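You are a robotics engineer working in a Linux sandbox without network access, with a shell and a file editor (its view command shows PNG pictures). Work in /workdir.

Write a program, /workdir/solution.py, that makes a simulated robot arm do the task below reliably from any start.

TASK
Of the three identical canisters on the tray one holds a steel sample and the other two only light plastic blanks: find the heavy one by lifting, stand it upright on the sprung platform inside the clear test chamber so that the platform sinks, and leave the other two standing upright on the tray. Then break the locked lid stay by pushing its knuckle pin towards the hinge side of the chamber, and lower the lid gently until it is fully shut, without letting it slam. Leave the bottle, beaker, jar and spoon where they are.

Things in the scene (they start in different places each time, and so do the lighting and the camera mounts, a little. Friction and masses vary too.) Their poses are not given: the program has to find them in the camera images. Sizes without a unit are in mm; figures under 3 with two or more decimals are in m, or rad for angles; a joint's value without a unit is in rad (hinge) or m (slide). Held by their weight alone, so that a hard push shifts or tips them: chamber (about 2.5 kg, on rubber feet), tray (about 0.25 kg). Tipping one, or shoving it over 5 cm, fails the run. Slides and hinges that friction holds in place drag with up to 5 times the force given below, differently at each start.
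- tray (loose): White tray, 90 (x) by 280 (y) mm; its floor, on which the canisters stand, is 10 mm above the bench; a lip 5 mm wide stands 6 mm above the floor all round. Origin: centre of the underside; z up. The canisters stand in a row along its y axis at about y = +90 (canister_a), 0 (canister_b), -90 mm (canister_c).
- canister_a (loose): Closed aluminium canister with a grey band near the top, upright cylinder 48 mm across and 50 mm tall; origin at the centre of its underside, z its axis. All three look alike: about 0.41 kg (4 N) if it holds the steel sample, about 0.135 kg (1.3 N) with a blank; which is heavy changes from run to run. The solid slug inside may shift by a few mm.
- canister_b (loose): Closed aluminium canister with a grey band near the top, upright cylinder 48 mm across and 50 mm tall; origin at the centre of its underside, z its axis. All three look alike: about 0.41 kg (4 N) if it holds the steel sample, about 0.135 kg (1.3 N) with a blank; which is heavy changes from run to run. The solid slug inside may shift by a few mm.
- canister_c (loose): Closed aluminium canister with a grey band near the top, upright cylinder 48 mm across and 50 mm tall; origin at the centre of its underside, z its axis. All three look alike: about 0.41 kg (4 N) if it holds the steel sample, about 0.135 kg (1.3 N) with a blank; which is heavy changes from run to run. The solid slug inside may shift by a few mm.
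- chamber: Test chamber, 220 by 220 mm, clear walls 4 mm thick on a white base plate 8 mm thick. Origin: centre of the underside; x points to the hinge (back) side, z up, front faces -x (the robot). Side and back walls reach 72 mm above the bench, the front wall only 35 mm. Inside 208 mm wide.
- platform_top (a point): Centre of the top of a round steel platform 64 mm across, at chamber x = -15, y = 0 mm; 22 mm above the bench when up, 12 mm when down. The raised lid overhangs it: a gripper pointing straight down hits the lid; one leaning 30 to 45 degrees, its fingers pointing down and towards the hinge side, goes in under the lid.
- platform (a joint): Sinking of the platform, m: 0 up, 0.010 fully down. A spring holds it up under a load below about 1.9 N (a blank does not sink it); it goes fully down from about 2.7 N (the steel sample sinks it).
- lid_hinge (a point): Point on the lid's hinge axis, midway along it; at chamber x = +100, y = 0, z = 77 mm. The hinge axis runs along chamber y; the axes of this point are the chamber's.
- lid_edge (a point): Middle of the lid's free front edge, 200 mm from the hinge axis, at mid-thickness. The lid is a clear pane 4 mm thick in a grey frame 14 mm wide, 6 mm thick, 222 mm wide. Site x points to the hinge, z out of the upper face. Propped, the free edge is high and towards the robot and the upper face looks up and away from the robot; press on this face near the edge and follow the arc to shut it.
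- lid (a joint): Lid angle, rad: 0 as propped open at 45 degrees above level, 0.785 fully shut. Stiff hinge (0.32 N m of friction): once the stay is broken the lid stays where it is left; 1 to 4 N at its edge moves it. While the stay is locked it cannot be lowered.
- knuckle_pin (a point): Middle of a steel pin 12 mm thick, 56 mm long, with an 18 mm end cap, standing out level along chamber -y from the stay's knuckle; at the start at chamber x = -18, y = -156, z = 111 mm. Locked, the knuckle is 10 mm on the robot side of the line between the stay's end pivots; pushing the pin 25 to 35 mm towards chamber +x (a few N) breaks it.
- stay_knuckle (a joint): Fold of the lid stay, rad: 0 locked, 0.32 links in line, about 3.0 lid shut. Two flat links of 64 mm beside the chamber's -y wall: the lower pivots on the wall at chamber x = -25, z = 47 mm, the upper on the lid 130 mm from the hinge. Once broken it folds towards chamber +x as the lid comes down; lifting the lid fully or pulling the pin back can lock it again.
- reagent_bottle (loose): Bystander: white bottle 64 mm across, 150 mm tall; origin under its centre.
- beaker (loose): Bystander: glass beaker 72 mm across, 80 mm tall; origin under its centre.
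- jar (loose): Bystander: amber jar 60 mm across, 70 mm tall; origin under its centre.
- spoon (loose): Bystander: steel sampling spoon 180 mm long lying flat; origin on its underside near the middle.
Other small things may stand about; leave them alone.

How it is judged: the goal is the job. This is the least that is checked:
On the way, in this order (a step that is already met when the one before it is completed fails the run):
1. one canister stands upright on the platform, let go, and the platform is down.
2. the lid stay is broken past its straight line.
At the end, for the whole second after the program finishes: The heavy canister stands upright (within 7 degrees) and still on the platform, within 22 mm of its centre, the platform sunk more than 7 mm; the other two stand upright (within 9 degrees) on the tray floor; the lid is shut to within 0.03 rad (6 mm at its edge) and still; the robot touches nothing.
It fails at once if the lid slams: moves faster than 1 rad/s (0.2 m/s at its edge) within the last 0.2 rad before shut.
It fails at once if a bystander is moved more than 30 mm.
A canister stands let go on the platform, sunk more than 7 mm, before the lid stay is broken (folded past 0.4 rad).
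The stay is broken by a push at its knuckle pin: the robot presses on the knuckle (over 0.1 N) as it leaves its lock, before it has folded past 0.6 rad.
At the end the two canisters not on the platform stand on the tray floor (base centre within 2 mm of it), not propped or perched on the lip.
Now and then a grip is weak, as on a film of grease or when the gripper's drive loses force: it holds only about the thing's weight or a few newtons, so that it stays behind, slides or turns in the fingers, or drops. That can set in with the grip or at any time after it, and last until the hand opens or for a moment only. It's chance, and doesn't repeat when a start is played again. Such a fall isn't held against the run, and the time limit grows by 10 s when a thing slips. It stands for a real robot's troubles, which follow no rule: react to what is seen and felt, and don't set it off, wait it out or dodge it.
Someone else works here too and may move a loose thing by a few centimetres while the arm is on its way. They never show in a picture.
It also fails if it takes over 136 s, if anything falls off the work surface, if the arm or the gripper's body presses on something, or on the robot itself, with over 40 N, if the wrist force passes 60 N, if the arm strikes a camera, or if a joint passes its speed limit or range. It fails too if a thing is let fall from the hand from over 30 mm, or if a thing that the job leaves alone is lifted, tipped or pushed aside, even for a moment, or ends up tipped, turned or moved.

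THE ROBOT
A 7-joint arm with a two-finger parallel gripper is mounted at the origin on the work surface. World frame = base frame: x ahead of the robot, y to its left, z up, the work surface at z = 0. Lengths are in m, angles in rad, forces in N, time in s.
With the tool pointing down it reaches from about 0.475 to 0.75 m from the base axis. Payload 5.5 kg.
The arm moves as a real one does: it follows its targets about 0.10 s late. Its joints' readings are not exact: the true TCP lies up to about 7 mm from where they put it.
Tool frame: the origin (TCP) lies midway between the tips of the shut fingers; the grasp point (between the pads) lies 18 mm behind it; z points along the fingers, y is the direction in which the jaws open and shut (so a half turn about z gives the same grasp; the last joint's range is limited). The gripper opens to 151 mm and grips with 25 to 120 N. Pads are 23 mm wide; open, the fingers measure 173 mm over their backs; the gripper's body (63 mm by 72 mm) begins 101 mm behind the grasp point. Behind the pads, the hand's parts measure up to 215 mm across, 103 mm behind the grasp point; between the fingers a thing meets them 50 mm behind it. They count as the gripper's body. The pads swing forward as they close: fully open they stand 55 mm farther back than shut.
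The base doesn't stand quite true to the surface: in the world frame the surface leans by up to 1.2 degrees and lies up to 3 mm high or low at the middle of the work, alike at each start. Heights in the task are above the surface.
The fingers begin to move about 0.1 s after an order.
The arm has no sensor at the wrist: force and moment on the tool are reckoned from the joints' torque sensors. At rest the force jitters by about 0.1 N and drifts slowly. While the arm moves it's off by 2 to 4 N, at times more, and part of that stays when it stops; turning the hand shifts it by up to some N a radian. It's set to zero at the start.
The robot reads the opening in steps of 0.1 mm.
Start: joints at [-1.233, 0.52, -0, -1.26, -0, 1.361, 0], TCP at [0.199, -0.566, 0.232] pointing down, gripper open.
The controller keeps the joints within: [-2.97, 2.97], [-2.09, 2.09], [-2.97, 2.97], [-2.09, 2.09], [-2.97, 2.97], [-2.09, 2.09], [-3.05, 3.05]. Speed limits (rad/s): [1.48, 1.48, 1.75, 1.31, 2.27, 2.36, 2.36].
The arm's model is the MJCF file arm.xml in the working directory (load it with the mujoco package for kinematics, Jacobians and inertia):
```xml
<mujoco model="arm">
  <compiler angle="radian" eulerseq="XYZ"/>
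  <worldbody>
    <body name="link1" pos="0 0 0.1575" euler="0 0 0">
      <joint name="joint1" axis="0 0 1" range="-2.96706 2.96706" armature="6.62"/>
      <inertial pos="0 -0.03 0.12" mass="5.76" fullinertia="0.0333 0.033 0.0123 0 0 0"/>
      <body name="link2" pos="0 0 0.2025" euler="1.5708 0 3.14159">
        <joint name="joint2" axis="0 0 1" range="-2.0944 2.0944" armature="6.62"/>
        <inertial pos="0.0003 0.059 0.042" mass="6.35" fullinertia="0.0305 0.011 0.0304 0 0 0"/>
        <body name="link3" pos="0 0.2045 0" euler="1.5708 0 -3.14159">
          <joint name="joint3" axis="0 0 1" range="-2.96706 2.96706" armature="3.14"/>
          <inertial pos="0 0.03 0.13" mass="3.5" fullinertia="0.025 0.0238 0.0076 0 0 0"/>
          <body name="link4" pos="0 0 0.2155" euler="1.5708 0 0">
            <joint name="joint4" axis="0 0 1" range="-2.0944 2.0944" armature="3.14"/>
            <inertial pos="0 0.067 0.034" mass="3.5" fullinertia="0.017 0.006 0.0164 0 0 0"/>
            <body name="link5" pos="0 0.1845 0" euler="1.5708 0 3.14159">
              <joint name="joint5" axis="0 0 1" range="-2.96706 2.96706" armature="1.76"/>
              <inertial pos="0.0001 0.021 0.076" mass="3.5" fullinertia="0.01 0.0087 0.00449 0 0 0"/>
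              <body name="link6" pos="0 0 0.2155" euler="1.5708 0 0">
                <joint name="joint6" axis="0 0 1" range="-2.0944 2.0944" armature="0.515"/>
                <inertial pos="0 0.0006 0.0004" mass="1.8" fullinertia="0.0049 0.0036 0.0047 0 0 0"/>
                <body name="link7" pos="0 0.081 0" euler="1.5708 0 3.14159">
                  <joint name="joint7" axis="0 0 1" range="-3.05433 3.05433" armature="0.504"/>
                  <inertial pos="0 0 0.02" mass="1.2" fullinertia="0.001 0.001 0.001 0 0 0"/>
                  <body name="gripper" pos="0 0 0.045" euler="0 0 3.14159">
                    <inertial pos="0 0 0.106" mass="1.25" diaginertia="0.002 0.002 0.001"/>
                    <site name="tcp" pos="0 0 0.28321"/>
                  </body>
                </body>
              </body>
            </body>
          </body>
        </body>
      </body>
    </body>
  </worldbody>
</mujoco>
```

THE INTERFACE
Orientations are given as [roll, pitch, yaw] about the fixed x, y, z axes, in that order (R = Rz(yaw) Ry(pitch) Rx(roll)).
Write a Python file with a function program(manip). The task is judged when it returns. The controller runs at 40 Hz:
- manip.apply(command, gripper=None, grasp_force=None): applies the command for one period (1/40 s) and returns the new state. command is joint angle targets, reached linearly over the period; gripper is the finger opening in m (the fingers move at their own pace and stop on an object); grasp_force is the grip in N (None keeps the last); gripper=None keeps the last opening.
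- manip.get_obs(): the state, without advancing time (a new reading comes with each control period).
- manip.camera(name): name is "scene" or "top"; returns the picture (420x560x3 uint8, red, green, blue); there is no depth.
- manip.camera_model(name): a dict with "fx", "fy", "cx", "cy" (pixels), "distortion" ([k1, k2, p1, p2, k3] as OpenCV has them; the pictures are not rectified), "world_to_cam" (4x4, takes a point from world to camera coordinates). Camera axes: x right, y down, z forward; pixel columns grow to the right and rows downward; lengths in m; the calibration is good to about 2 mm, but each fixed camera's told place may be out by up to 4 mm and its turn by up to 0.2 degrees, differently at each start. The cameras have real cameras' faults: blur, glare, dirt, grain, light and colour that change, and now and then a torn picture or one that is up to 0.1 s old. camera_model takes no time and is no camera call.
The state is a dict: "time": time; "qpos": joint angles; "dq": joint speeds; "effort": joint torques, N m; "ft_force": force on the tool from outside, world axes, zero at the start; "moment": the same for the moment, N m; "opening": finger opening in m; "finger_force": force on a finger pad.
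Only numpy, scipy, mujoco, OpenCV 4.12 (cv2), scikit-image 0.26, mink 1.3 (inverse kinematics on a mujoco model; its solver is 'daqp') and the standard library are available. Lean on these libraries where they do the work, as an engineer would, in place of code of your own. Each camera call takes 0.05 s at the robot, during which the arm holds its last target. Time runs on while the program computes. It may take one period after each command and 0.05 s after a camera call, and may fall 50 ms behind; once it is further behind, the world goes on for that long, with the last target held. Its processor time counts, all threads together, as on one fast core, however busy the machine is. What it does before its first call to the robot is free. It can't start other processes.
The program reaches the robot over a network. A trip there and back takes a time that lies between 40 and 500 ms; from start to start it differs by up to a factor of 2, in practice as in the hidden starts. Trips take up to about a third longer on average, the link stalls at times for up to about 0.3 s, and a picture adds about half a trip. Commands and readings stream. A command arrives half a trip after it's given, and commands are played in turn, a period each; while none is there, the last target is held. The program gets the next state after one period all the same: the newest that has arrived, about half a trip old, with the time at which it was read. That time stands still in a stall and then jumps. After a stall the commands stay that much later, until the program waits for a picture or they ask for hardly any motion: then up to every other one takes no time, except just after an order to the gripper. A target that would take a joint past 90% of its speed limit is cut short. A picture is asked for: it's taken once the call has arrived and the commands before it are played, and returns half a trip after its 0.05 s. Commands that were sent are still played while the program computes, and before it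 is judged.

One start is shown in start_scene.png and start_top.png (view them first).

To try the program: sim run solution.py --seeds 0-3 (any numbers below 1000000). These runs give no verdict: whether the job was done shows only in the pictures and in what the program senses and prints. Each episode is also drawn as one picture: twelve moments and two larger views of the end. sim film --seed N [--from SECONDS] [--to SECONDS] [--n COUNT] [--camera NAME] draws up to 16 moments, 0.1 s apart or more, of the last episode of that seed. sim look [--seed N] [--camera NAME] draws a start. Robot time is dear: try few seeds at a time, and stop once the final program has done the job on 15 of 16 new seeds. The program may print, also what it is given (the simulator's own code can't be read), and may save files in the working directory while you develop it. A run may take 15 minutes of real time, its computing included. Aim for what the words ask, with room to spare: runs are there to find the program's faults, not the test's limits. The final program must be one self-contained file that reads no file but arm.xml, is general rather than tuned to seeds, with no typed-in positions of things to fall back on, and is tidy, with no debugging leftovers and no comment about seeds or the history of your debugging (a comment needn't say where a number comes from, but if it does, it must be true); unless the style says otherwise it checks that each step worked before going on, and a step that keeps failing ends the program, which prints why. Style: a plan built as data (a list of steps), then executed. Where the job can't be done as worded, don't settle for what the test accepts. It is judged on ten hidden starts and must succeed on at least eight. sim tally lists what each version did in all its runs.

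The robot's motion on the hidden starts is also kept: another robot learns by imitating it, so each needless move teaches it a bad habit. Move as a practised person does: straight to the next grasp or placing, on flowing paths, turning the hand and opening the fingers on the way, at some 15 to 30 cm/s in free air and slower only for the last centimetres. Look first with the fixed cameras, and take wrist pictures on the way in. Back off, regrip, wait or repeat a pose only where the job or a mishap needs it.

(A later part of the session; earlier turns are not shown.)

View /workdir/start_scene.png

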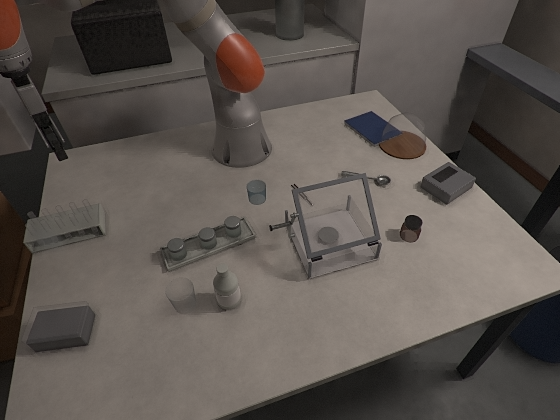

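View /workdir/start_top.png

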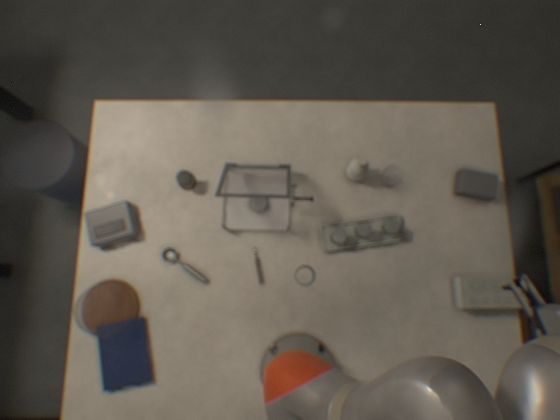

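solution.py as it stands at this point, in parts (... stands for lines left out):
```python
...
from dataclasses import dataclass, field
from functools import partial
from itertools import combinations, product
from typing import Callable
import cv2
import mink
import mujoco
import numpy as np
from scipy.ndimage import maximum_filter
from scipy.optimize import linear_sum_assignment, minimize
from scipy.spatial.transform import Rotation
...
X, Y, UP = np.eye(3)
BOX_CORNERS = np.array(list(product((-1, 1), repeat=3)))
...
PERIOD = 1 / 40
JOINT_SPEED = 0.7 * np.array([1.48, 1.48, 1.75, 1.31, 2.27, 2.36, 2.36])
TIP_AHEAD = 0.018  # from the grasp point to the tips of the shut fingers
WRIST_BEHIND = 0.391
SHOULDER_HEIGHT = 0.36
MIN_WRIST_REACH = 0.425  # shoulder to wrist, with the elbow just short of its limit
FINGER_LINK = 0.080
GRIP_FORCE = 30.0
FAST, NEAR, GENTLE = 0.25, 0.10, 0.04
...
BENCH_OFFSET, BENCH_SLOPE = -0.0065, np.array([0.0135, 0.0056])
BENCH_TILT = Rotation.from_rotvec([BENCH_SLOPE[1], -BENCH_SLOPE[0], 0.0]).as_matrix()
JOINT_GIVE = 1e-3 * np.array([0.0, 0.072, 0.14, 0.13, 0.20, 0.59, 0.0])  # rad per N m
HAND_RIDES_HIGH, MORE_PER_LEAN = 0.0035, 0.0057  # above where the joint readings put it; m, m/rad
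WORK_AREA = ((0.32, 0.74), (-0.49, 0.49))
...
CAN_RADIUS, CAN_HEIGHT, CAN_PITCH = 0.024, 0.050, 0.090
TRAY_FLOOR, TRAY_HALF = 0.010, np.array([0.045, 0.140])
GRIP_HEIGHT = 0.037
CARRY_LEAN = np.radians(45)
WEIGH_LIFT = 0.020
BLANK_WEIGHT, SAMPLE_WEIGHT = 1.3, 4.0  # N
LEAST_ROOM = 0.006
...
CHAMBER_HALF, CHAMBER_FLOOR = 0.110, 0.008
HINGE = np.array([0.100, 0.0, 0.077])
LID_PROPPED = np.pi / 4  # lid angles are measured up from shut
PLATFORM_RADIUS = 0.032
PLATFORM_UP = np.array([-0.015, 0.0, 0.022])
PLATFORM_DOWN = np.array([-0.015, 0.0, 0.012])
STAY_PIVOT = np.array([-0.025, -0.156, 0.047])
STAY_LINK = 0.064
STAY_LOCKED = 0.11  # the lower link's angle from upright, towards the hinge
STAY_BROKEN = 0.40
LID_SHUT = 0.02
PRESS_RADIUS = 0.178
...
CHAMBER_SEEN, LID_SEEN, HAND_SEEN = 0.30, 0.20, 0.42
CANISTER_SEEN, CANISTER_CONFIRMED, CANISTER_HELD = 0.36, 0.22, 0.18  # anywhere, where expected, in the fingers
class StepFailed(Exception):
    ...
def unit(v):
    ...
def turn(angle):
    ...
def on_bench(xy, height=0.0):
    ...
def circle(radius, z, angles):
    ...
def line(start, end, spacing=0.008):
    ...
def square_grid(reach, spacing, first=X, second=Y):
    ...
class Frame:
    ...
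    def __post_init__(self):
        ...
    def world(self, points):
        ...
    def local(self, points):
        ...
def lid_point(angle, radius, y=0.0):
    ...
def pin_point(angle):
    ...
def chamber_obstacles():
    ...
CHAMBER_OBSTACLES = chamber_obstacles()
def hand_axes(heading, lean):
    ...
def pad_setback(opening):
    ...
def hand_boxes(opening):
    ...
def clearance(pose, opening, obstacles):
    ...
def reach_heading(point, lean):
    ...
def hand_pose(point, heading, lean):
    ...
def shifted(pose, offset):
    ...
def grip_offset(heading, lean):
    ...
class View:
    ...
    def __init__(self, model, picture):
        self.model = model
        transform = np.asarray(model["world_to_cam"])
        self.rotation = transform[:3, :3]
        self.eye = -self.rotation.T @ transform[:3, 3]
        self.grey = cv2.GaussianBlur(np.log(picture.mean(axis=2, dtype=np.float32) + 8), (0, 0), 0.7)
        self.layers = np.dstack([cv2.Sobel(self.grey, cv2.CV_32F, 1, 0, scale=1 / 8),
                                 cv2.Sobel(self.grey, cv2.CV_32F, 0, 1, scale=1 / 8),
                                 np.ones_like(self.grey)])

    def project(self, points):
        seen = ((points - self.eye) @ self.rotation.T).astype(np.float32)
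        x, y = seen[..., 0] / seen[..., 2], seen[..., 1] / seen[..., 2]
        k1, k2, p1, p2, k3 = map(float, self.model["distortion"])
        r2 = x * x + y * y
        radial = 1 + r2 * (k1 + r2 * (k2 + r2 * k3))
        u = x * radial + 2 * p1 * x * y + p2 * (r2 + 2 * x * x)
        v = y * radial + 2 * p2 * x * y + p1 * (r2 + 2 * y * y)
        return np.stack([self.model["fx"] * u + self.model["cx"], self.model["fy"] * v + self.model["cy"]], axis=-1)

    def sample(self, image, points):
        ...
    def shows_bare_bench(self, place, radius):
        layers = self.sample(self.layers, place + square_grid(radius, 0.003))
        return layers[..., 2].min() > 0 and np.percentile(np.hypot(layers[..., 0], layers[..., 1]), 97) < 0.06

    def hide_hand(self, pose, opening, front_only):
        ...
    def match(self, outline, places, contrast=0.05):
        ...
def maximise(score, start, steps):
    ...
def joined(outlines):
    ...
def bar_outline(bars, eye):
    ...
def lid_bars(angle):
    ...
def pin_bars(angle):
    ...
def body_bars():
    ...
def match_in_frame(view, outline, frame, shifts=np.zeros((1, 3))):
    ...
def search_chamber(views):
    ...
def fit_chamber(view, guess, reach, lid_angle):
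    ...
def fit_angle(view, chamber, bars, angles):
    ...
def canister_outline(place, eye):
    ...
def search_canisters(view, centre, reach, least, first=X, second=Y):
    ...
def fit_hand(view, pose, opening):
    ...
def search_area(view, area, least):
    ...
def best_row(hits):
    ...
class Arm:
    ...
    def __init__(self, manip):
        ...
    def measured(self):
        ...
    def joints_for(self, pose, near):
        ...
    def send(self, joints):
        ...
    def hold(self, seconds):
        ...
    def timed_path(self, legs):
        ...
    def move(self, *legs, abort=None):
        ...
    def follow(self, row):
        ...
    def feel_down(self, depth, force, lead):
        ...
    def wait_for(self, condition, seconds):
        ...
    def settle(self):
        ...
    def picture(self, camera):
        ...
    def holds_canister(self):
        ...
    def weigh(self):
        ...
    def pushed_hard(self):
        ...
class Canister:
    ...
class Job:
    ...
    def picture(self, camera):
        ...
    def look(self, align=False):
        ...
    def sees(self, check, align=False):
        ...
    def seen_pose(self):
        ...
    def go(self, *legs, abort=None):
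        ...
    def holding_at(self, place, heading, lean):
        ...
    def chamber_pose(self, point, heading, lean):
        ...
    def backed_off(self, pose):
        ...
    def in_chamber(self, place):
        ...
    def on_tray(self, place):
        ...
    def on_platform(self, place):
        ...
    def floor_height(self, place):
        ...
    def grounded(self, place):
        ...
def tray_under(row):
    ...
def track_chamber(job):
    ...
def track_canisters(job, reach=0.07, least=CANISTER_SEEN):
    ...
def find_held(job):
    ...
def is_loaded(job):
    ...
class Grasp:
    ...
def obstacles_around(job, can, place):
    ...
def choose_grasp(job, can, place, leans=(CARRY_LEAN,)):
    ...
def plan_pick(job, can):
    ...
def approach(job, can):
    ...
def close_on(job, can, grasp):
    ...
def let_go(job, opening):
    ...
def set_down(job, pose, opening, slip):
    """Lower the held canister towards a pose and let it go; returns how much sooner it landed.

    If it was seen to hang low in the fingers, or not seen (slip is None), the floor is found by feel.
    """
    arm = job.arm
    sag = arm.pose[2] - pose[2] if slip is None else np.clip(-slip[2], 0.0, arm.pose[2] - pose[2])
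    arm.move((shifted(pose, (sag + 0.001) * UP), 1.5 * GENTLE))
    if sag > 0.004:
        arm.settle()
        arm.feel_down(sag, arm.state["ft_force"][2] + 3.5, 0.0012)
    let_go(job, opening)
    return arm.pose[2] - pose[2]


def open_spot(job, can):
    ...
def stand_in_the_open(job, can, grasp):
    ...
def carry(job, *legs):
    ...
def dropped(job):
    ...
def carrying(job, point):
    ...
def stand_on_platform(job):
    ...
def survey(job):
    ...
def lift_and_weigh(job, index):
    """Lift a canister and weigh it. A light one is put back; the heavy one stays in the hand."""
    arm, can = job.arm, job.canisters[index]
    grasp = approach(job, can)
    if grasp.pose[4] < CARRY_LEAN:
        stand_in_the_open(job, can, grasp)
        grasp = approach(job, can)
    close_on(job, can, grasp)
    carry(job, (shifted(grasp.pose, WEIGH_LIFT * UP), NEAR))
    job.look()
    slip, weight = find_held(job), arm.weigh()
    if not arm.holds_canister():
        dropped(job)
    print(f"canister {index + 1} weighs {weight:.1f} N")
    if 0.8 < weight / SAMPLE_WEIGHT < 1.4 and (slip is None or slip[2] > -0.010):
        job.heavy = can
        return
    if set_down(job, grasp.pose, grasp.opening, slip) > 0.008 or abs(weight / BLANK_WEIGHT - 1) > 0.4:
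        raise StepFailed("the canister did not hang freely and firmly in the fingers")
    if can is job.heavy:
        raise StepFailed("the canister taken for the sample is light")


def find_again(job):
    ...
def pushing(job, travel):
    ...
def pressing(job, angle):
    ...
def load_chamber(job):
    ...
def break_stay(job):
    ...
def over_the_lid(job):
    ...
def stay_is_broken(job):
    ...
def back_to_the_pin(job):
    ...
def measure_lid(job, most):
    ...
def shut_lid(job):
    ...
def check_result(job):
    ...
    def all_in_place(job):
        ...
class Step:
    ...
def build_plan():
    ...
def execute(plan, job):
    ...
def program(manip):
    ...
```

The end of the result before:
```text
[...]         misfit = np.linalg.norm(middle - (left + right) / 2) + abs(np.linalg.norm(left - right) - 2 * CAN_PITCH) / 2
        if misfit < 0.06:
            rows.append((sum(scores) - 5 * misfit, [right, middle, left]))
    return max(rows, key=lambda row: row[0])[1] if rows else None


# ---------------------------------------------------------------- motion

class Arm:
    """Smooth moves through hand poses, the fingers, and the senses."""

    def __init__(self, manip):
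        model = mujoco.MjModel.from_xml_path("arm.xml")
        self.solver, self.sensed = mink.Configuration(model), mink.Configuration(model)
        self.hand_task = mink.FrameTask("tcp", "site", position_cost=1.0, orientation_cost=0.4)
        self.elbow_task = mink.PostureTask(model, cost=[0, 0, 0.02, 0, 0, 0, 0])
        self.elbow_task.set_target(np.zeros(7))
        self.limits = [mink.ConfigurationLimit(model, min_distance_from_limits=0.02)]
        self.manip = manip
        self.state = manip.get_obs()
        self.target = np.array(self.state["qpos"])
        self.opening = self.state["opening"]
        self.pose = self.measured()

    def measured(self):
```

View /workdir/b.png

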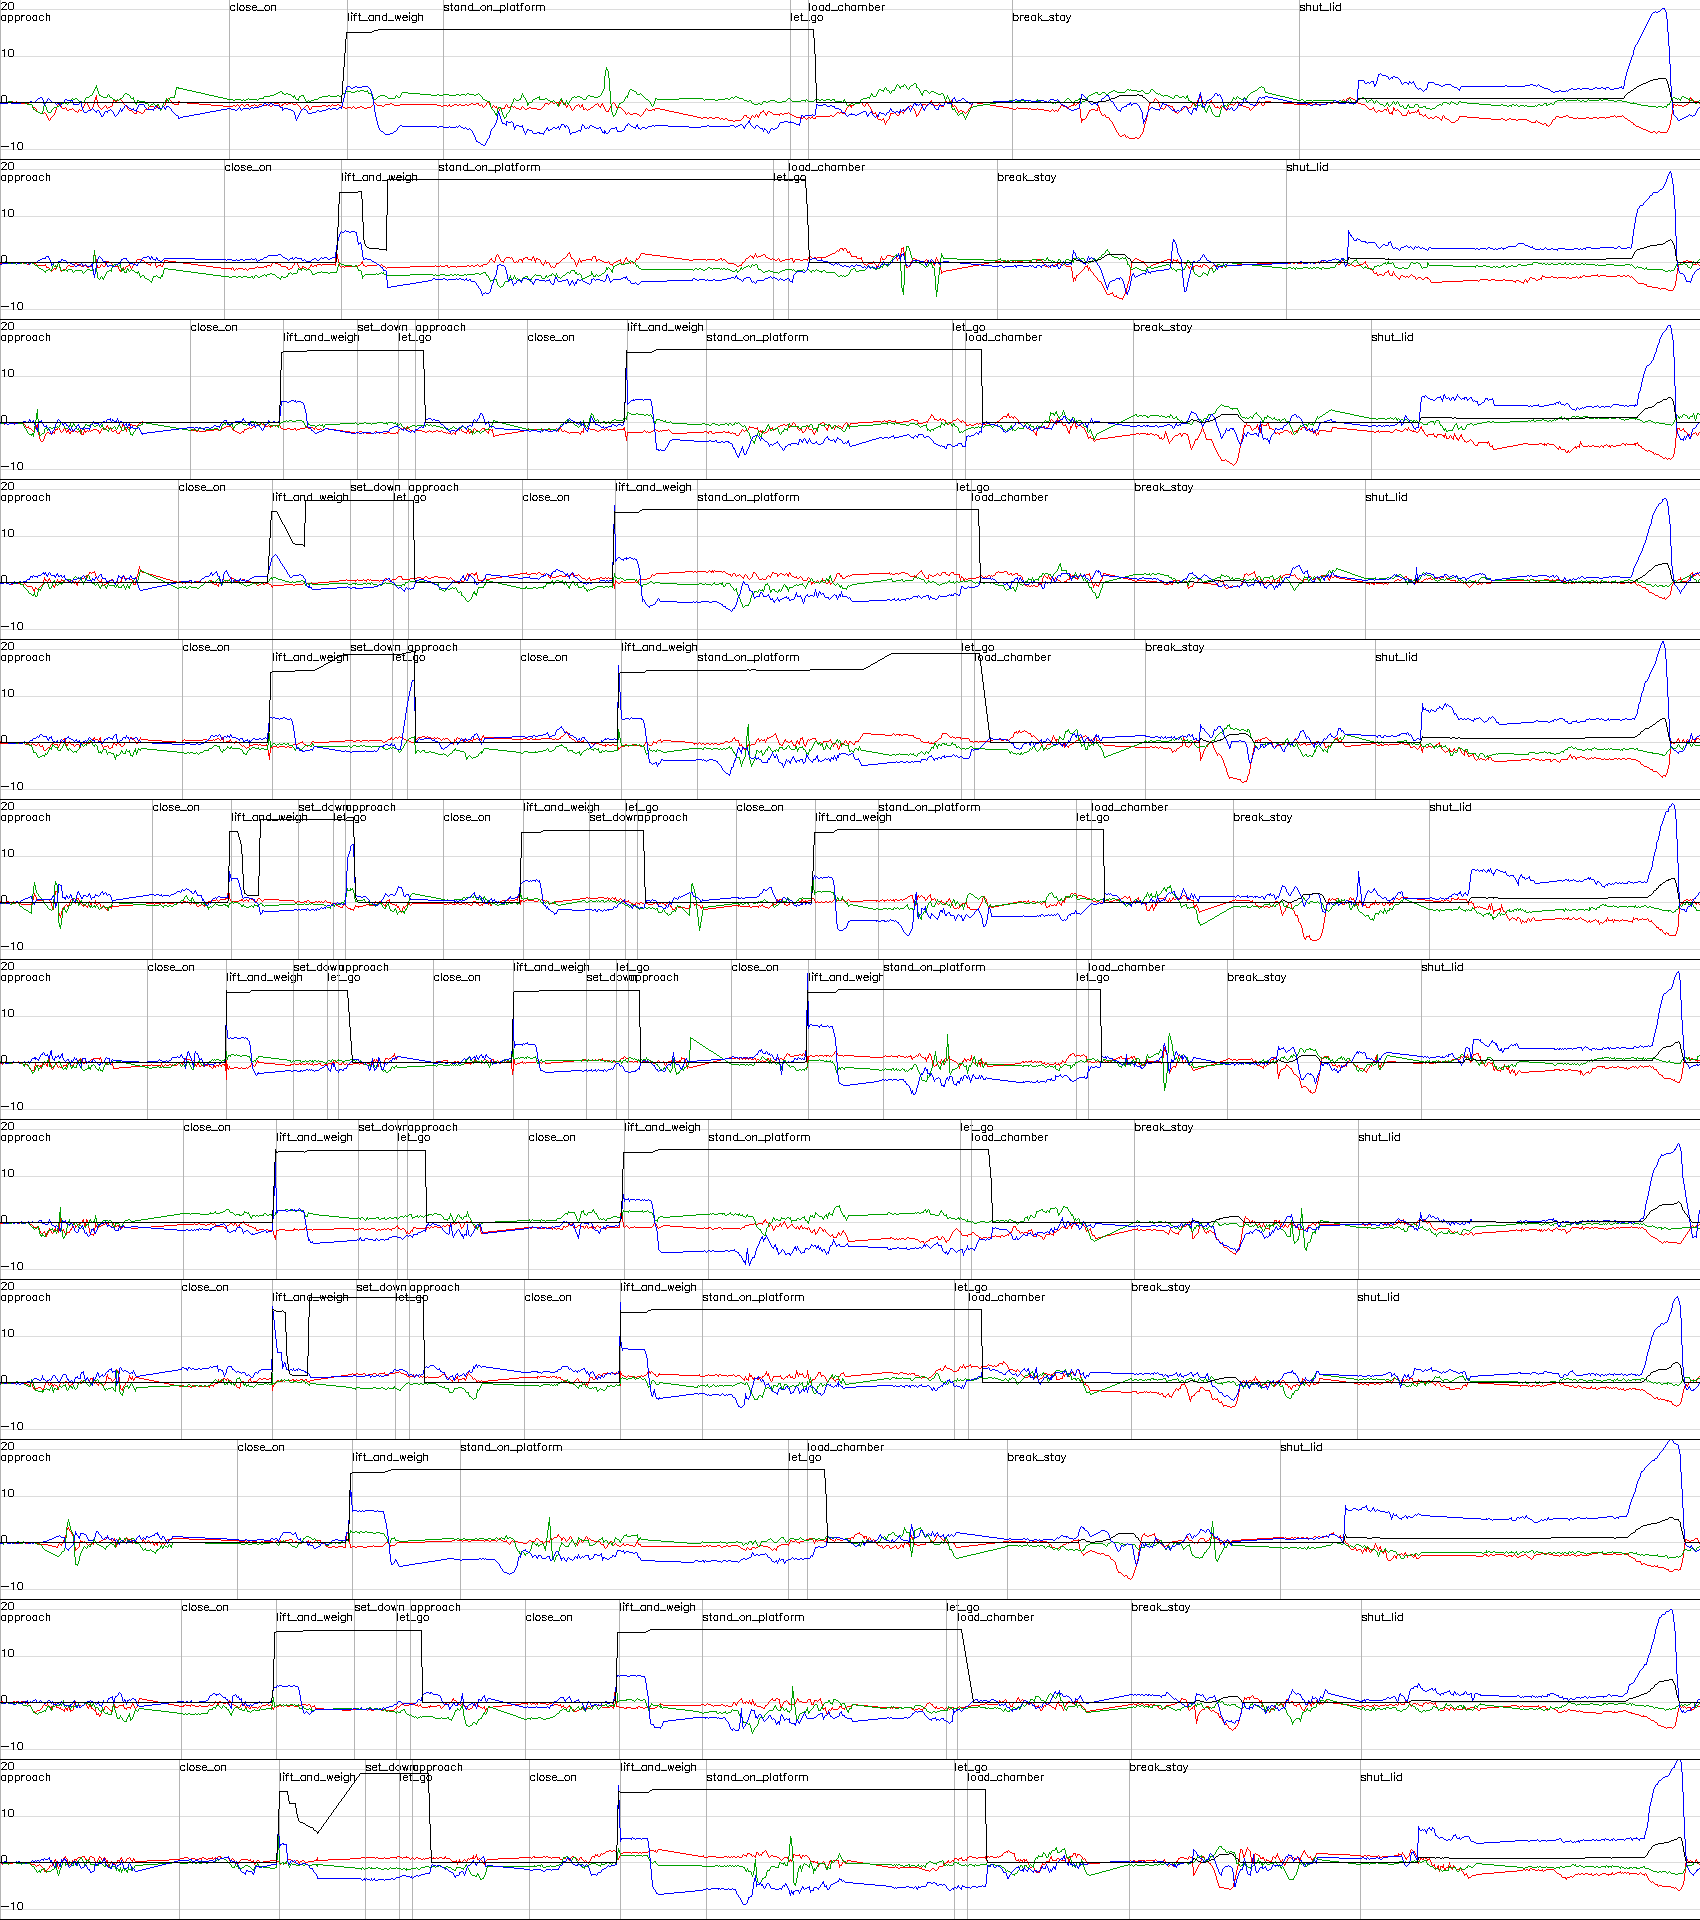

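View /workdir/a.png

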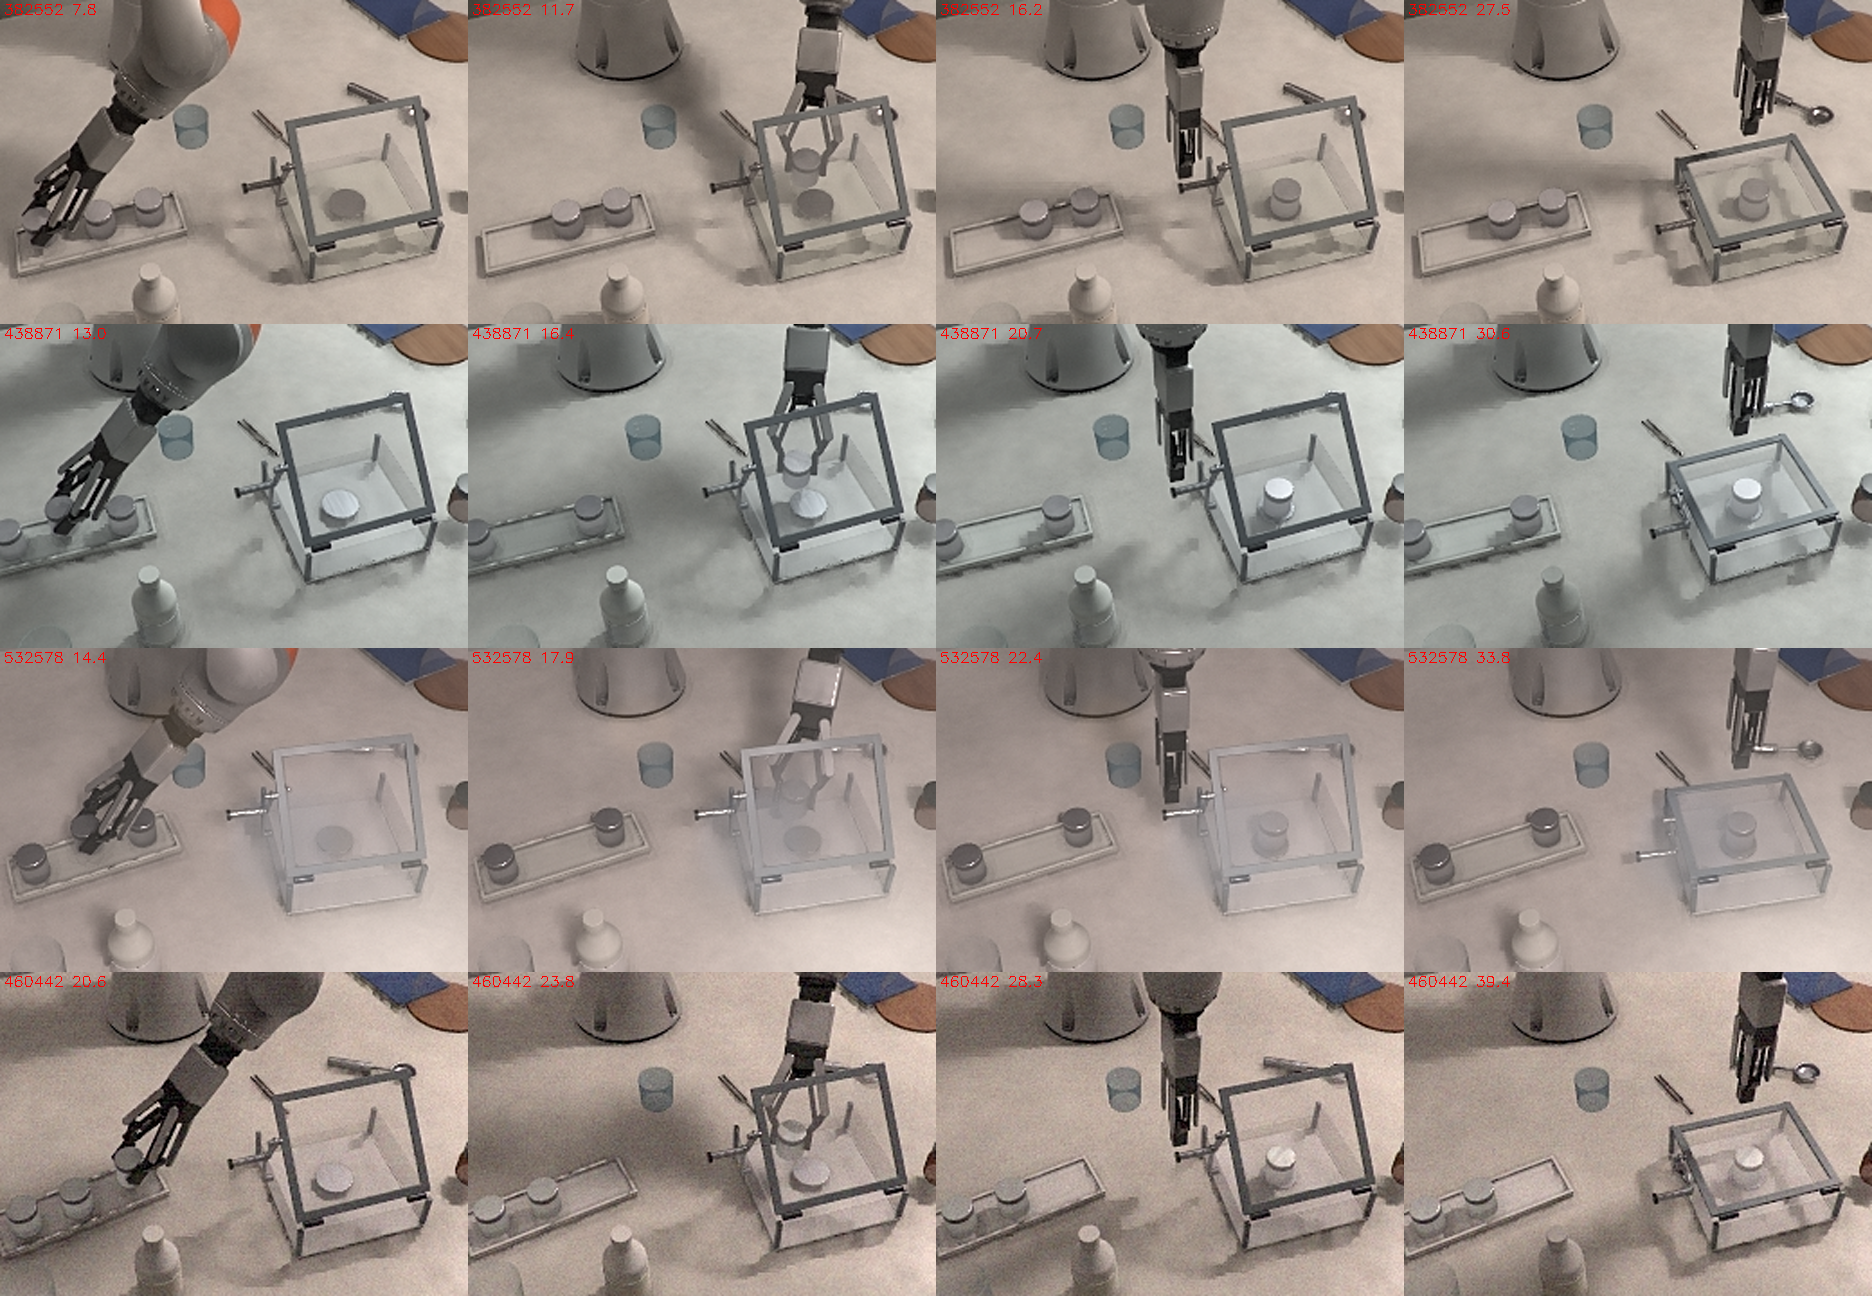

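```bash
cd /workdir; cp -r log log200; cat > t13.py <<'E'
from solution import *; import glob,pickle,sys
np.set_printoptions(precision=2,suppress=True,linewidth=200)
def mk(m,im,ref,top):
    v=View(m,im)
    if ref:
        mean=cv2.blur(np.minimum(np.hypot(v.layers[...,0],v.layers[...,1]),.08),(51,51)); v.layers[...,:2]*=np.clip(ref/mean,1,top)[...,None]
    return v
for ref,top in ((0,1),(.025,2.5),(.035,3)):
    R=[]
    for f in sorted(glob.glob("log200/*")):
        L,pics,cm=pickle.load(open(f,"rb")); V=lambda i:mk(cm["scene"],pics[i][3],ref,top)
        c0,s0=fit_chamber(V(0),search_chamber([V(0),View(cm["top"],pics[1][3])]),.02,LID_PROPPED); c,s=fit_chamber(V(-4),c0,.052,LID_PROPPED); s1=fit_chamber(V(-5),c0,.052,LID_PROPPED)[1]
        wrong=fit_chamber(V(0),Frame(c0.x,c0.y+.09,c0.yaw),.052,LID_PROPPED)[1]
        g=lambda v,c:max([h[0] for h in search_canisters(v,c.world(PLATFORM_DOWN),.021,.05)]+[0])
        h=search_area(V(0),((.34,.62),(-.45,.25)),.2)
        R.append([s0,s1,s,wrong,g(V(-4),c),g(V(-1),c),g(V(0),c0),fit_angle(V(-3),c,lid_bars,np.arange(.56,.82,.01))[1],*fit_angle(V(-2),c,lid_bars,np.arange(-.05,.2,.005))*np.array([10,1]),h[2][0],h[3][0] if len(h)>3 else 0])
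    print(ref); print(np.percentile(R,[0,50,100],axis=0))
E
python t13.py
```

```text
0
[[0.39 0.43 0.39 0.08 0.29 0.3  0.12 0.26 0.37 0.36 0.37 0.  ]
 [0.73 0.69 0.72 0.17 0.53 0.46 0.18 0.67 0.56 0.53 0.54 0.27]
 [0.79 0.75 0.8  0.19 0.58 0.57 0.29 0.76 0.74 0.58 0.63 0.3 ]]
0.025
[[0.45 0.47 0.45 0.1  0.41 0.35 0.13 0.29 0.37 0.39 0.37 0.21]
 [0.73 0.69 0.73 0.17 0.53 0.46 0.19 0.67 0.55 0.53 0.54 0.3 ]
 [0.79 0.75 0.8  0.19 0.58 0.57 0.29 0.76 0.74 0.58 0.63 0.31]]
0.035
[[0.51 0.51 0.5  0.12 0.43 0.37 0.14 0.34 0.37 0.43 0.37 0.24]
 [0.75 0.7  0.75 0.17 0.55 0.47 0.2  0.68 0.56 0.54 0.55 0.32]
 [0.8  0.75 0.8  0.2  0.59 0.57 0.3  0.76 0.74 0.59 0.67 0.34]]
```

```bash
cd /workdir; python - <<'E'
s=open("solution.py").read()
def rep(a,b):
    global s
    assert a in s,a
    s=s.replace(a,b)
a=s.index("        self.layers = np.dstack("); b=s.index("    def project(")
s=s[:a]+'''        du, dv = (cv2.Sobel(self.grey, cv2.CV_32F, *order, scale=1 / 8) for order in ((1, 0), (0, 1)))
        self.steepness = np.hypot(du, dv)
        local_contrast = cv2.blur(np.minimum(self.steepness, 0.08), (51, 51))
        gain = 0.03 / np.clip(local_contrast, 0.01, 0.03)  # restores edges washed out by glare
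        self.layers = np.dstack([gain * du, gain * dv, np.ones_like(du)])  # the last is 0 behind the hand

'''+s[b:]
rep('''        layers = self.sample(self.layers, place + square_grid(radius, 0.003))
        return layers[..., 2].min() > 0 and np.percentile(np.hypot(layers[..., 0], layers[..., 1]), 97) < 0.06''','''        patch = place + square_grid(radius, 0.003)
        in_sight = self.sample(self.layers, patch)[..., 2].min() > 0
        return in_sight and np.percentile(self.sample(self.steepness, patch), 97) < 0.06''')
rep("(sag + 0.001) * UP","(sag + 0.002) * UP")
rep('''    if 0.8 < weight / SAMPLE_WEIGHT < 1.4 and (slip is None or slip[2] > -0.010):
        job.heavy = can
        return
    if set_down(job, grasp.pose, grasp.opening, slip) > 0.008 or abs(weight / BLANK_WEIGHT - 1) > 0.4:''','''    slid = slip is not None and slip[2] < -0.010
    if not slid and 0.8 < weight / SAMPLE_WEIGHT < 1.4:
        job.heavy = can
        return
    landed_early = set_down(job, grasp.pose, grasp.opening, slip) > 0.010
    if slid or landed_early or not 0.6 < weight / BLANK_WEIGHT < 1.4:''')
rep("        arm.feel_down(sag, ","        arm.feel_down(sag + 0.002, ")
open("solution.py","w").write(s)
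E
sed -n '440,1100p' solution.py | sed -n '125,640p'; awk 'length>120{print NR}' solution.py
```

```text

# ---------------------------------------------------------------- what is known

@dataclass(eq=False)
class Canister:
    place: np.ndarray  # centre of its underside


@dataclass
class Job:
    """The robot and what it knows about the bench. Places are as the scene camera sees them."""
    arm: Arm
    cameras: dict
    hand_error: np.ndarray = field(default_factory=lambda: np.zeros(3))  # seen less commanded
    view: View | None = None  # the newest picture
    chamber: Frame | None = None
    tray: Frame | None = None
    canisters: list = field(default_factory=list)
    heavy: Canister | None = None
    held: Canister | None = None
    way_out: list = field(default_factory=list)  # legs that begin the next move
    lid_angle: float = LID_PROPPED

    def picture(self, camera):
        return View(self.cameras[camera], self.arm.picture(camera))

    def look(self, align=False):
        """Take a picture and blank the hand out of it; first align hand and camera if the fingertips show well."""
        self.arm.hold(0.15)
        self.view = self.picture("scene")
        opening = 2 * CAN_RADIUS if self.held else self.arm.opening
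        if align:
            offset, score = fit_hand(self.view, self.seen_pose(), opening)
            if score > HAND_SEEN:
                self.hand_error = self.hand_error + offset
        self.view.hide_hand(self.seen_pose(), opening, front_only=self.held is not None)

    def sees(self, check, align=False):
        """Whether check(job) holds for one of up to three new pictures."""
        for _ in range(3):
            self.look(align)
            if check(self):
                return True
        return False

    def seen_pose(self):
        return self.arm.pose + np.r_[self.hand_error, 0, 0]

    def go(self, *legs, abort=None):
        legs, self.way_out = [*self.way_out, *legs], []
        return self.arm.move(*legs, abort=abort)

    def holding_at(self, place, heading, lean):
        """The pose at which the hand holds a canister that is at a place."""
        return hand_pose(place + grip_offset(heading, lean) - self.hand_error, heading, lean)

    def chamber_pose(self, point, heading, lean):
        return hand_pose(self.chamber.world(point) - self.hand_error, self.chamber.yaw + heading, lean)

    def backed_off(self, pose):
        """The pose from which a grasp is entered: clear of the canister's top, of the camera's view and of the lid."""
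        slant = pose[4] / CARRY_LEAN
        back, up = (0.055 * slant, 0.062 - 0.012 * slant) if self.in_chamber(pose[:3]) else (0.035 * slant, 0.062)
        return shifted(pose, up * UP - back * turn(pose[3]) @ X)

    def in_chamber(self, place):
        return np.all(np.abs(self.chamber.local(place)[:2]) < CHAMBER_HALF)

    def on_tray(self, place):
        return np.all(np.abs(self.tray.local(place)[:2]) < TRAY_HALF)

    def on_platform(self, place):
        return np.linalg.norm((self.chamber.local(place) - PLATFORM_DOWN)[:2]) < PLATFORM_RADIUS

    def floor_height(self, place):
        if self.on_platform(place):
            return PLATFORM_DOWN[2]
        return CHAMBER_FLOOR if self.in_chamber(place) else TRAY_FLOOR if self.on_tray(place) else 0.0

    def grounded(self, place):
        """Slide a place along the camera's line of sight onto whatever floor is there."""
        sight = place - self.view.eye
        return place + sight * (on_bench(place, self.floor_height(place))[2] - place[2]) / sight[2]


def tray_under(row):
    across = row[-1] - row[0]
    return Frame(*np.mean(row, axis=0)[:2], np.arctan2(-across[0], across[1]))


def track_chamber(job):
    """Follow the chamber should it have been moved; False if it is not seen."""
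    fits = [fit_chamber(job.view, job.chamber, 0.052, job.lid_angle)]
    if fits[0][1] < 1.3 * CHAMBER_SEEN:
        fits += [fit_chamber(job.view, Frame(job.chamber.x, job.chamber.y, job.chamber.yaw + twist), 0.052,
                             job.lid_angle) for twist in (-0.16, -0.08, 0.08, 0.16)]
    chamber, score = max(fits, key=lambda fit: fit[1])
    if score > CHAMBER_SEEN and np.linalg.norm(chamber.origin - job.chamber.origin) > 0.004:
        job.chamber = chamber
    return score > CHAMBER_SEEN


def track_canisters(job, reach=0.07, least=CANISTER_SEEN):
    """Update the places of the canisters that are seen within reach of where they were; returns those.

    A canister is taken to have moved only if its outline at the new place scores at least least.
    """
    places = np.array([can.place for can in job.canisters])
    area = np.transpose([places.min(axis=0) - reach, places.max(axis=0) + reach])[:2]
    hits = search_area(job.view, area, CANISTER_CONFIRMED)
    if not hits:
        return []
    scores, found = np.array([score for score, _ in hits]), np.array([job.grounded(place) for _, place in hits])
    distances = np.linalg.norm(places[:, None] - found, axis=-1)
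    credible = distances < np.where(scores > least, reach, 0.010)
    gains = np.where(credible, scores - CANISTER_CONFIRMED * (distances / reach) ** 2, 0)
    seen = [(i, j) for i, j in zip(*linear_sum_assignment(gains, maximize=True)) if credible[i, j]]
    for i, j in seen:
        job.canisters[i].place = found[j]
    shifts = np.array([found[j] - places[i] for i, j in seen if job.on_tray(places[i])])
    if len(shifts) > 1 and np.linalg.norm(shifts, axis=1).min() > 0.008:  # the tray itself was moved
        shift = shifts.mean(axis=0)
        for i, can in enumerate(job.canisters):
            if job.on_tray(places[i]):
                can.place = on_bench(can.place + shift * (i not in dict(seen)), TRAY_FLOOR)
        job.tray = Frame(job.tray.x + shift[0], job.tray.y + shift[1], job.tray.yaw)
    return [job.canisters[i] for i, _ in seen]


def find_held(job):
    """Where the held canister is seen, relative to where it should be; None if it is not seen upright."""
    expected = job.seen_pose()[:3] - grip_offset(*job.arm.pose[3:])
    sideways = unit(np.cross(UP, job.view.eye - expected))
    hits = search_canisters(job.view, expected - 0.009 * UP, 0.0175, CANISTER_HELD, sideways, UP)
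    return next((place - expected for _, place in hits if abs((place - expected) @ sideways) < 0.010), None)


def is_loaded(job):
    """Whether a canister stands in the middle of the sunk platform.

    On a platform that had stayed up it would seem a centimetre farther from the camera.
    """
    centre = job.chamber.world(PLATFORM_DOWN)
    nearer = unit((job.view.eye - centre) * [1, 1, 0])
    hits = search_canisters(job.view, centre, 0.021, CANISTER_CONFIRMED)
    return bool(hits) and np.linalg.norm(hits[0][1] - centre) < 0.014 and (hits[0][1] - centre) @ nearer > -0.007


# ---------------------------------------------------------------- handling a canister

@dataclass
class Grasp:
    pose: np.ndarray
    opening: float
    room: float


def obstacles_around(job, can, place):
    """Points on the chamber and on the other canisters, near a canister at a place."""
    rim = circle(CAN_RADIUS, CAN_HEIGHT, np.linspace(0, 2 * np.pi, 16))[0]
    parts = [job.chamber.world(CHAMBER_OBSTACLES)] + [other.place + rim for other in job.canisters if other is not can]
    if not job.on_platform(place):
        parts.append(job.chamber.world(PLATFORM_UP + circle(PLATFORM_RADIUS, 0.0, np.linspace(0, 2 * np.pi, 24))[0]))
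    points = np.vstack(parts)
    return points[np.linalg.norm(points - place, axis=1) < 0.42] - job.hand_error


def choose_grasp(job, can, place, leans=(CARRY_LEAN,)):
    """A grasp of the canister at a place: roomy first, and then as near to square across the tray as may be."""
    obstacles = obstacles_around(job, can, place)
    square = job.tray.yaw - np.pi / 2 + 0.15
    rise = 0.030 if job.in_chamber(place) else 0.075
    options = []
    for lean in leans:
        outmost = reach_heading(place + GRIP_HEIGHT * UP - job.hand_error, lean)
        for heading in np.unique(np.minimum(square + np.arange(-0.3, 1.9, 0.15), outmost)):
            pose = job.holding_at(place, heading, lean)
            way_in = np.linspace(job.backed_off(pose), pose, 3)
            closed = min(clearance(at, 2 * CAN_RADIUS, obstacles) for at in (pose, shifted(pose, rise * UP)))
            for opening, penalty in ((0.076, 0.0), (0.064, 0.004)):
                room = min(closed, *(clearance(at, opening, obstacles) for at in way_in))
                merit = min(room, 0.015) - penalty - 0.004 * abs(heading - square)
                options.append((merit, Grasp(pose, opening, room)))
    return max(options, key=lambda option: option[0])[1]


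def plan_pick(job, can):
    """The leaning grasp that goes in under the lid or, where that has no room, a steeper one."""
    grasp = choose_grasp(job, can, can.place)
    if grasp.room < LEAST_ROOM:
        grasp = choose_grasp(job, can, can.place, leans=(0.0, 0.12, 0.25, 0.45))
    if grasp.room < LEAST_ROOM / 2:
        raise StepFailed("there is no room for the hand at the canister")
    return grasp


def approach(job, can):
    """Bring the hand over a canister, look again and return the grasp for where it now is."""
    grasp = plan_pick(job, can)
    for _ in range(3):
        job.go((job.backed_off(grasp.pose), FAST, grasp.opening))
        if not job.sees(lambda job: track_chamber(job) and can in track_canisters(job),
                        align=not job.in_chamber(can.place)):
            raise StepFailed("the canister is not where it was")
        planned, grasp = grasp, plan_pick(job, can)
        if grasp.pose[4] == planned.pose[4]:
            break
    return grasp


def close_on(job, can, grasp):
    """Go down from over a canister and grip it."""
    arm = job.arm
    above = job.backed_off(grasp.pose)
    off_line = np.linalg.norm((above - arm.pose) * [1, 1, 1, 0.05, 0.05]) > 0.012
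    arm.opening = grasp.opening
    if arm.move(*[(above, 1.5 * NEAR)] * int(off_line), (grasp.pose, 1.2 * NEAR), abort=arm.pushed_hard):
        arm.opening = 0.0
        arm.wait_for(lambda: arm.state["finger_force"] > 0.5 * GRIP_FORCE or arm.state["opening"] < 0.035, 1.5)
        if arm.holds_canister():
            job.held = can
            return
    let_go(job, grasp.opening)
    raise StepFailed("the fingers did not get hold of the canister")


def let_go(job, opening):
    job.arm.opening, job.held = opening, None
    job.arm.hold(0.25)
    job.way_out = [(shifted(job.backed_off(job.arm.pose), -0.004 * UP), 1.5 * NEAR)]


def set_down(job, pose, opening, slip):
    """Lower the held canister towards a pose and let it go; returns how much sooner it landed.

    If it was seen to hang low in the fingers, or not seen (slip is None), the floor is found by feel.
    """
    arm = job.arm
    sag = arm.pose[2] - pose[2] if slip is None else np.clip(-slip[2], 0.0, arm.pose[2] - pose[2])
    arm.move((shifted(pose, (sag + 0.002) * UP), 1.5 * GENTLE))
    if sag > 0.004:
        arm.settle()
        arm.feel_down(sag + 0.002, arm.state["ft_force"][2] + 3.5, 0.0012)
    let_go(job, opening)
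    return arm.pose[2] - pose[2]


def open_spot(job, can):
    """The nearest bare patch of bench by the tray at which the leaning grasp has room."""
    beside = [[-0.095, 0.09, 0], [-0.095, 0.0, 0], [-0.095, -0.09, 0], [0.0, -0.21, 0]]
    for spot in sorted(job.tray.world(beside), key=lambda spot: np.linalg.norm(spot - can.place)):
        if (np.hypot(*spot[:2]) > MIN_WRIST_REACH and job.view.shows_bare_bench(spot, 0.032)
                and choose_grasp(job, can, spot).room > 2 * LEAST_ROOM):
            return spot
    raise StepFailed("there is no open spot at which to regrip the canister")


def stand_in_the_open(job, can, grasp):
    """Move a canister, with a steep grasp, to where the leaning grasp has room."""
    arm, spot = job.arm, open_spot(job, can)
    close_on(job, can, grasp)
    there = job.holding_at(spot, *grasp.pose[3:])
    carry(job, (shifted(job.backed_off(grasp.pose), 0.035 * UP), 1.5 * NEAR), (shifted(there, 0.100 * UP), FAST),
          (shifted(there, 0.015 * UP), 1.5 * NEAR))
    job.look()
    can.place = spot
    set_down(job, job.holding_at(spot, *arm.pose[3:]), grasp.opening, find_held(job))


def carry(job, *legs):
    """Move with a canister in the hand, and stop should it fall."""
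    arm = job.arm
    if not (arm.move(*legs, abort=lambda: not arm.holds_canister()) and arm.holds_canister()):
        dropped(job)


def dropped(job):
    job.held.place, job.held = on_bench(job.arm.measured()), None
    raise StepFailed("the canister fell out of the fingers")


def carrying(job, point):
    """The pose that holds a canister at a point of the chamber, the fingers as near to the hinge as reach allows."""
    place = job.chamber.world(point)
    heading = min(reach_heading(place + GRIP_HEIGHT * UP - job.hand_error, CARRY_LEAN), job.chamber.yaw)
    return job.holding_at(place, heading, CARRY_LEAN)


def stand_on_platform(job):
    """Carry the held canister in under the lid and let it go on the half-sunk platform."""
    arm, can = job.arm, job.held
    way_in = [] if job.in_chamber(can.place) else [[-0.090, -0.050, 0.094]]
    x, y, _ = job.chamber.local(can.place)
    if y < -CHAMBER_HALF:
        way_in.insert(0, [-0.108, -0.135, 0.097])
    if y < -0.17 and x > -0.085:  # keeps the trailing hand in front of the lid
        way_in.insert(0, [-0.100, max(y + 0.02, -0.33), 0.092])
    poses = [carrying(job, point) for point in way_in]
    near = carrying(job, [-0.050, -0.012, 0.056])
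    risen = shifted(arm.pose, ((poses + [near])[0][2] - 0.012 - arm.pose[2]) * UP)
    carry(job, *[(pose, FAST) for pose in [risen] + poses], (near, 1.5 * NEAR))
    if not job.sees(track_chamber):
        raise StepFailed("the chamber is not in sight")
    slip = find_held(job)
    slip = np.array([0.0, 0.0, -0.008]) if slip is None else np.minimum(slip, [np.inf, np.inf, 0.0])
    target = PLATFORM_UP - slip @ job.chamber.axes
    carry(job, (carrying(job, target + 0.012 * UP), NEAR), (carrying(job, target - 0.004 * UP), GENTLE))
    can.place = job.chamber.world(PLATFORM_DOWN)
    let_go(job, 0.070)


# ---------------------------------------------------------------- the steps

def survey(job):
    """Find the chamber and the row of canisters."""
    job.view, from_above = job.picture("scene"), job.picture("top")
    job.chamber, score = fit_chamber(job.view, search_chamber([job.view, from_above]), 0.02, LID_PROPPED)
    if score < CHAMBER_SEEN:
        raise StepFailed("the chamber is not in sight")
    row = best_row(search_area(job.view, WORK_AREA, 0.9 * CANISTER_SEEN))
    if row is None:
        raise StepFailed("there is no row of three canisters in sight")
    job.canisters = [Canister(on_bench(place, TRAY_FLOOR)) for place in row]
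    job.tray = tray_under(row)


def lift_and_weigh(job, index):
    """Lift a canister and weigh it. A light one is put back; the heavy one stays in the hand."""
    arm, can = job.arm, job.canisters[index]
    grasp = approach(job, can)
    if grasp.pose[4] < CARRY_LEAN:
        stand_in_the_open(job, can, grasp)
        grasp = approach(job, can)
    close_on(job, can, grasp)
    carry(job, (shifted(grasp.pose, WEIGH_LIFT * UP), NEAR))
    job.look()
    slip, weight = find_held(job), arm.weigh()
    if not arm.holds_canister():
        dropped(job)
    print(f"canister {index + 1} weighs {weight:.1f} N")
    slid = slip is not None and slip[2] < -0.010
    if not slid and 0.8 < weight / SAMPLE_WEIGHT < 1.4:
        job.heavy = can
        return
    landed_early = set_down(job, grasp.pose, grasp.opening, slip) > 0.010
    if slid or landed_early or not 0.6 < weight / BLANK_WEIGHT < 1.4:
        raise StepFailed("the canister did not hang freely and firmly in the fingers")
    if can is job.heavy:
        raise StepFailed("the canister taken for the sample is light")


def find_again(job):
    """After a mishap: get the hand out of the way and find the canisters where they now stand."""
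    arm = job.arm
    if job.held or job.way_out:
        return
    local = job.chamber.local(arm.pose[:3])
    if local[1] > -0.22:
        job.go((job.chamber_pose([min(local[0], -0.125), local[1], 0.165], -1.1, CARRY_LEAN), 2 * NEAR))
    else:
        job.go((shifted(arm.pose, (0.165 - local[2]) * UP), 2 * NEAR))
    if not job.sees(lambda job: track_chamber(job) and len(track_canisters(job, 0.16, 0.75 * CANISTER_SEEN)) == 3):
        raise StepFailed("a canister is no longer seen standing upright")


def pushing(job, travel):
    """The pose at which the back of the shut fingers has pushed the pin by travel."""
    pin = pin_point(STAY_LOCKED)
    return job.chamber_pose(pin + [travel - 0.017, -0.005, -0.003 - 0.4 * max(travel, 0)], -np.pi / 2, 0.0)


def pressing(job, angle):
    """The pose at which the fingertips touch the lid's upper face."""
    return job.chamber_pose(lid_point(angle, PRESS_RADIUS) + [0.011, 0, TIP_AHEAD + 0.002], -np.pi / 2, 0.0)


def load_chamber(job):
    """Stand the heavy canister on the platform, and check it from in front of the pin."""
    if job.heavy is None:
        raise StepFailed("no canister is heavy enough to be the sample")
    if job.held is None and not is_loaded(job):
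        lift_and_weigh(job, job.canisters.index(job.heavy))
    if job.held:
        stand_on_platform(job)
    job.go((job.chamber_pose([-0.115, -0.030, 0.135], -1.1, 0.45), FAST),
           (job.chamber_pose([-0.105, -0.162, 0.125], -np.pi / 2, 0.0), FAST, 0.0), (pushing(job, -0.030), FAST))
    if not job.sees(lambda job: track_chamber(job) and is_loaded(job), align=True):
        raise StepFailed("no canister stands in the middle of the sunk platform")


def break_stay(job):
    """Push the pin past the stay's straight line, and check it from above the lid."""
    job.go((pushing(job, -0.008), NEAR), (pushing(job, 0.032), 1.5 * GENTLE), abort=job.arm.pushed_hard)
    job.go((shifted(pushing(job, 0.005), 0.03 * UP), 1.5 * NEAR), *[(pose, FAST) for pose in over_the_lid(job)])
    if not job.sees(stay_is_broken):
        raise StepFailed("the stay is still locked")


def over_the_lid(job):
    """Poses from above the pin to just over the propped lid."""
    above, pin = shifted(pressing(job, LID_PROPPED), 0.010 * UP), pushing(job, 0.0)
    return [shifted(pin, (above[2] + 0.025 - pin[2]) * UP), shifted(above, 0.025 * UP), above]


def stay_is_broken(job):
    stay, _ = fit_angle(job.view, job.chamber, pin_bars, np.arange(0.0, 1.1, 0.025))
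    job.lid_angle, score = fit_angle(job.view, job.chamber, lid_bars, np.arange(0.56, 0.82, 0.01))
    return stay > STAY_BROKEN and score > LID_SEEN


def back_to_the_pin(job):
    job.go(*[(pose, FAST) for pose in over_the_lid(job)[-2::-1]], (pushing(job, -0.030), 1.5 * NEAR))
    if not job.sees(track_chamber, align=True):
        raise StepFailed("the chamber is not in sight")


def measure_lid(job, most):
    job.lid_angle, score = fit_angle(job.view, job.chamber, lid_bars, np.arange(-0.05, most, 0.005))
    return score > LID_SEEN


def shut_lid(job):
    """Press the lid down along its arc, feel it seat, lift the hand away and check it."""
    arm, ajar = job.arm, 0.06
    arc = np.linspace(max(job.lid_angle, ajar), ajar, 10)
    gave_way = job.go(*[(pressing(job, angle), NEAR if angle > 0.25 else 1.5 * GENTLE) for angle in arc],
                      abort=arm.pushed_hard)
    if gave_way and job.sees(partial(measure_lid, most=0.2)):
        drag = arm.state["ft_force"][2]
        gap = min(job.lid_angle + 0.016, ajar) * PRESS_RADIUS  # the fit reads a little low
        arm.move((shifted(arm.pose, -max(gap - 0.0003, 0.0) * UP), GENTLE))
        arm.settle()
        arm.feel_down(0.010, drag + 7.0, 0.0007)
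    arm.move((shifted(arm.pose, 0.07 * UP), 2 * NEAR))
    if not job.sees(lambda job: measure_lid(job, 0.2 if gave_way else 0.82) and job.lid_angle < LID_SHUT):
        raise StepFailed("the lid is not shut")


def check_result(job):
    """See that the sample is in place and that the blanks stand on the tray."""
    def all_in_place(job):
        seen = track_canisters(job)
        return is_loaded(job) and all(can in seen and job.on_tray(can.place)
                                      for can in job.canisters if can is not job.heavy)

    if not (all_in_place(job) or job.sees(all_in_place)):
        raise StepFailed("a canister is not seen where it belongs")


# ---------------------------------------------------------------- the plan

@dataclass
class Step:
    name: str
    action: Callable
    needed: Callable = lambda job: True
    before_retry: Callable = lambda job: None
    tries: int = 3


def build_plan():
    weighing = [Step(f"weigh canister {index + 1}", partial(lift_and_weigh, index=index),
                     needed=lambda job: job.heavy is None, before_retry=find_again, tries=4) for index in range(3)]
    return [
        Step("survey the bench", survey),
        *weighing,
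        *weighing,  # only if a weak grip made the sample seem light
        Step("load the chamber", load_chamber, before_retry=find_again, tries=4),
        Step("break the stay", break_stay, before_retry=back_to_the_pin),
        Step("shut the lid", shut_lid),
        Step("check the result", check_result, tries=1),
    ]


def execute(plan, job):
    for step in plan:
        if not step.needed(job):
            continue
        for attempt in range(step.tries):
            try:
                if attempt:
                    step.before_retry(job)
                step.action(job)
                break
            except StepFailed as reason:
                print(f"{step.name}: {reason}")
        else:
            print(f"Stopped: could not {step.name}.")
            return
    print("Done: the sample is on the platform and the lid is shut.")


def program(manip):
    execute(build_plan(), Job(Arm(manip), {name: manip.camera_model(name) for name in ("scene", "top")}))
```

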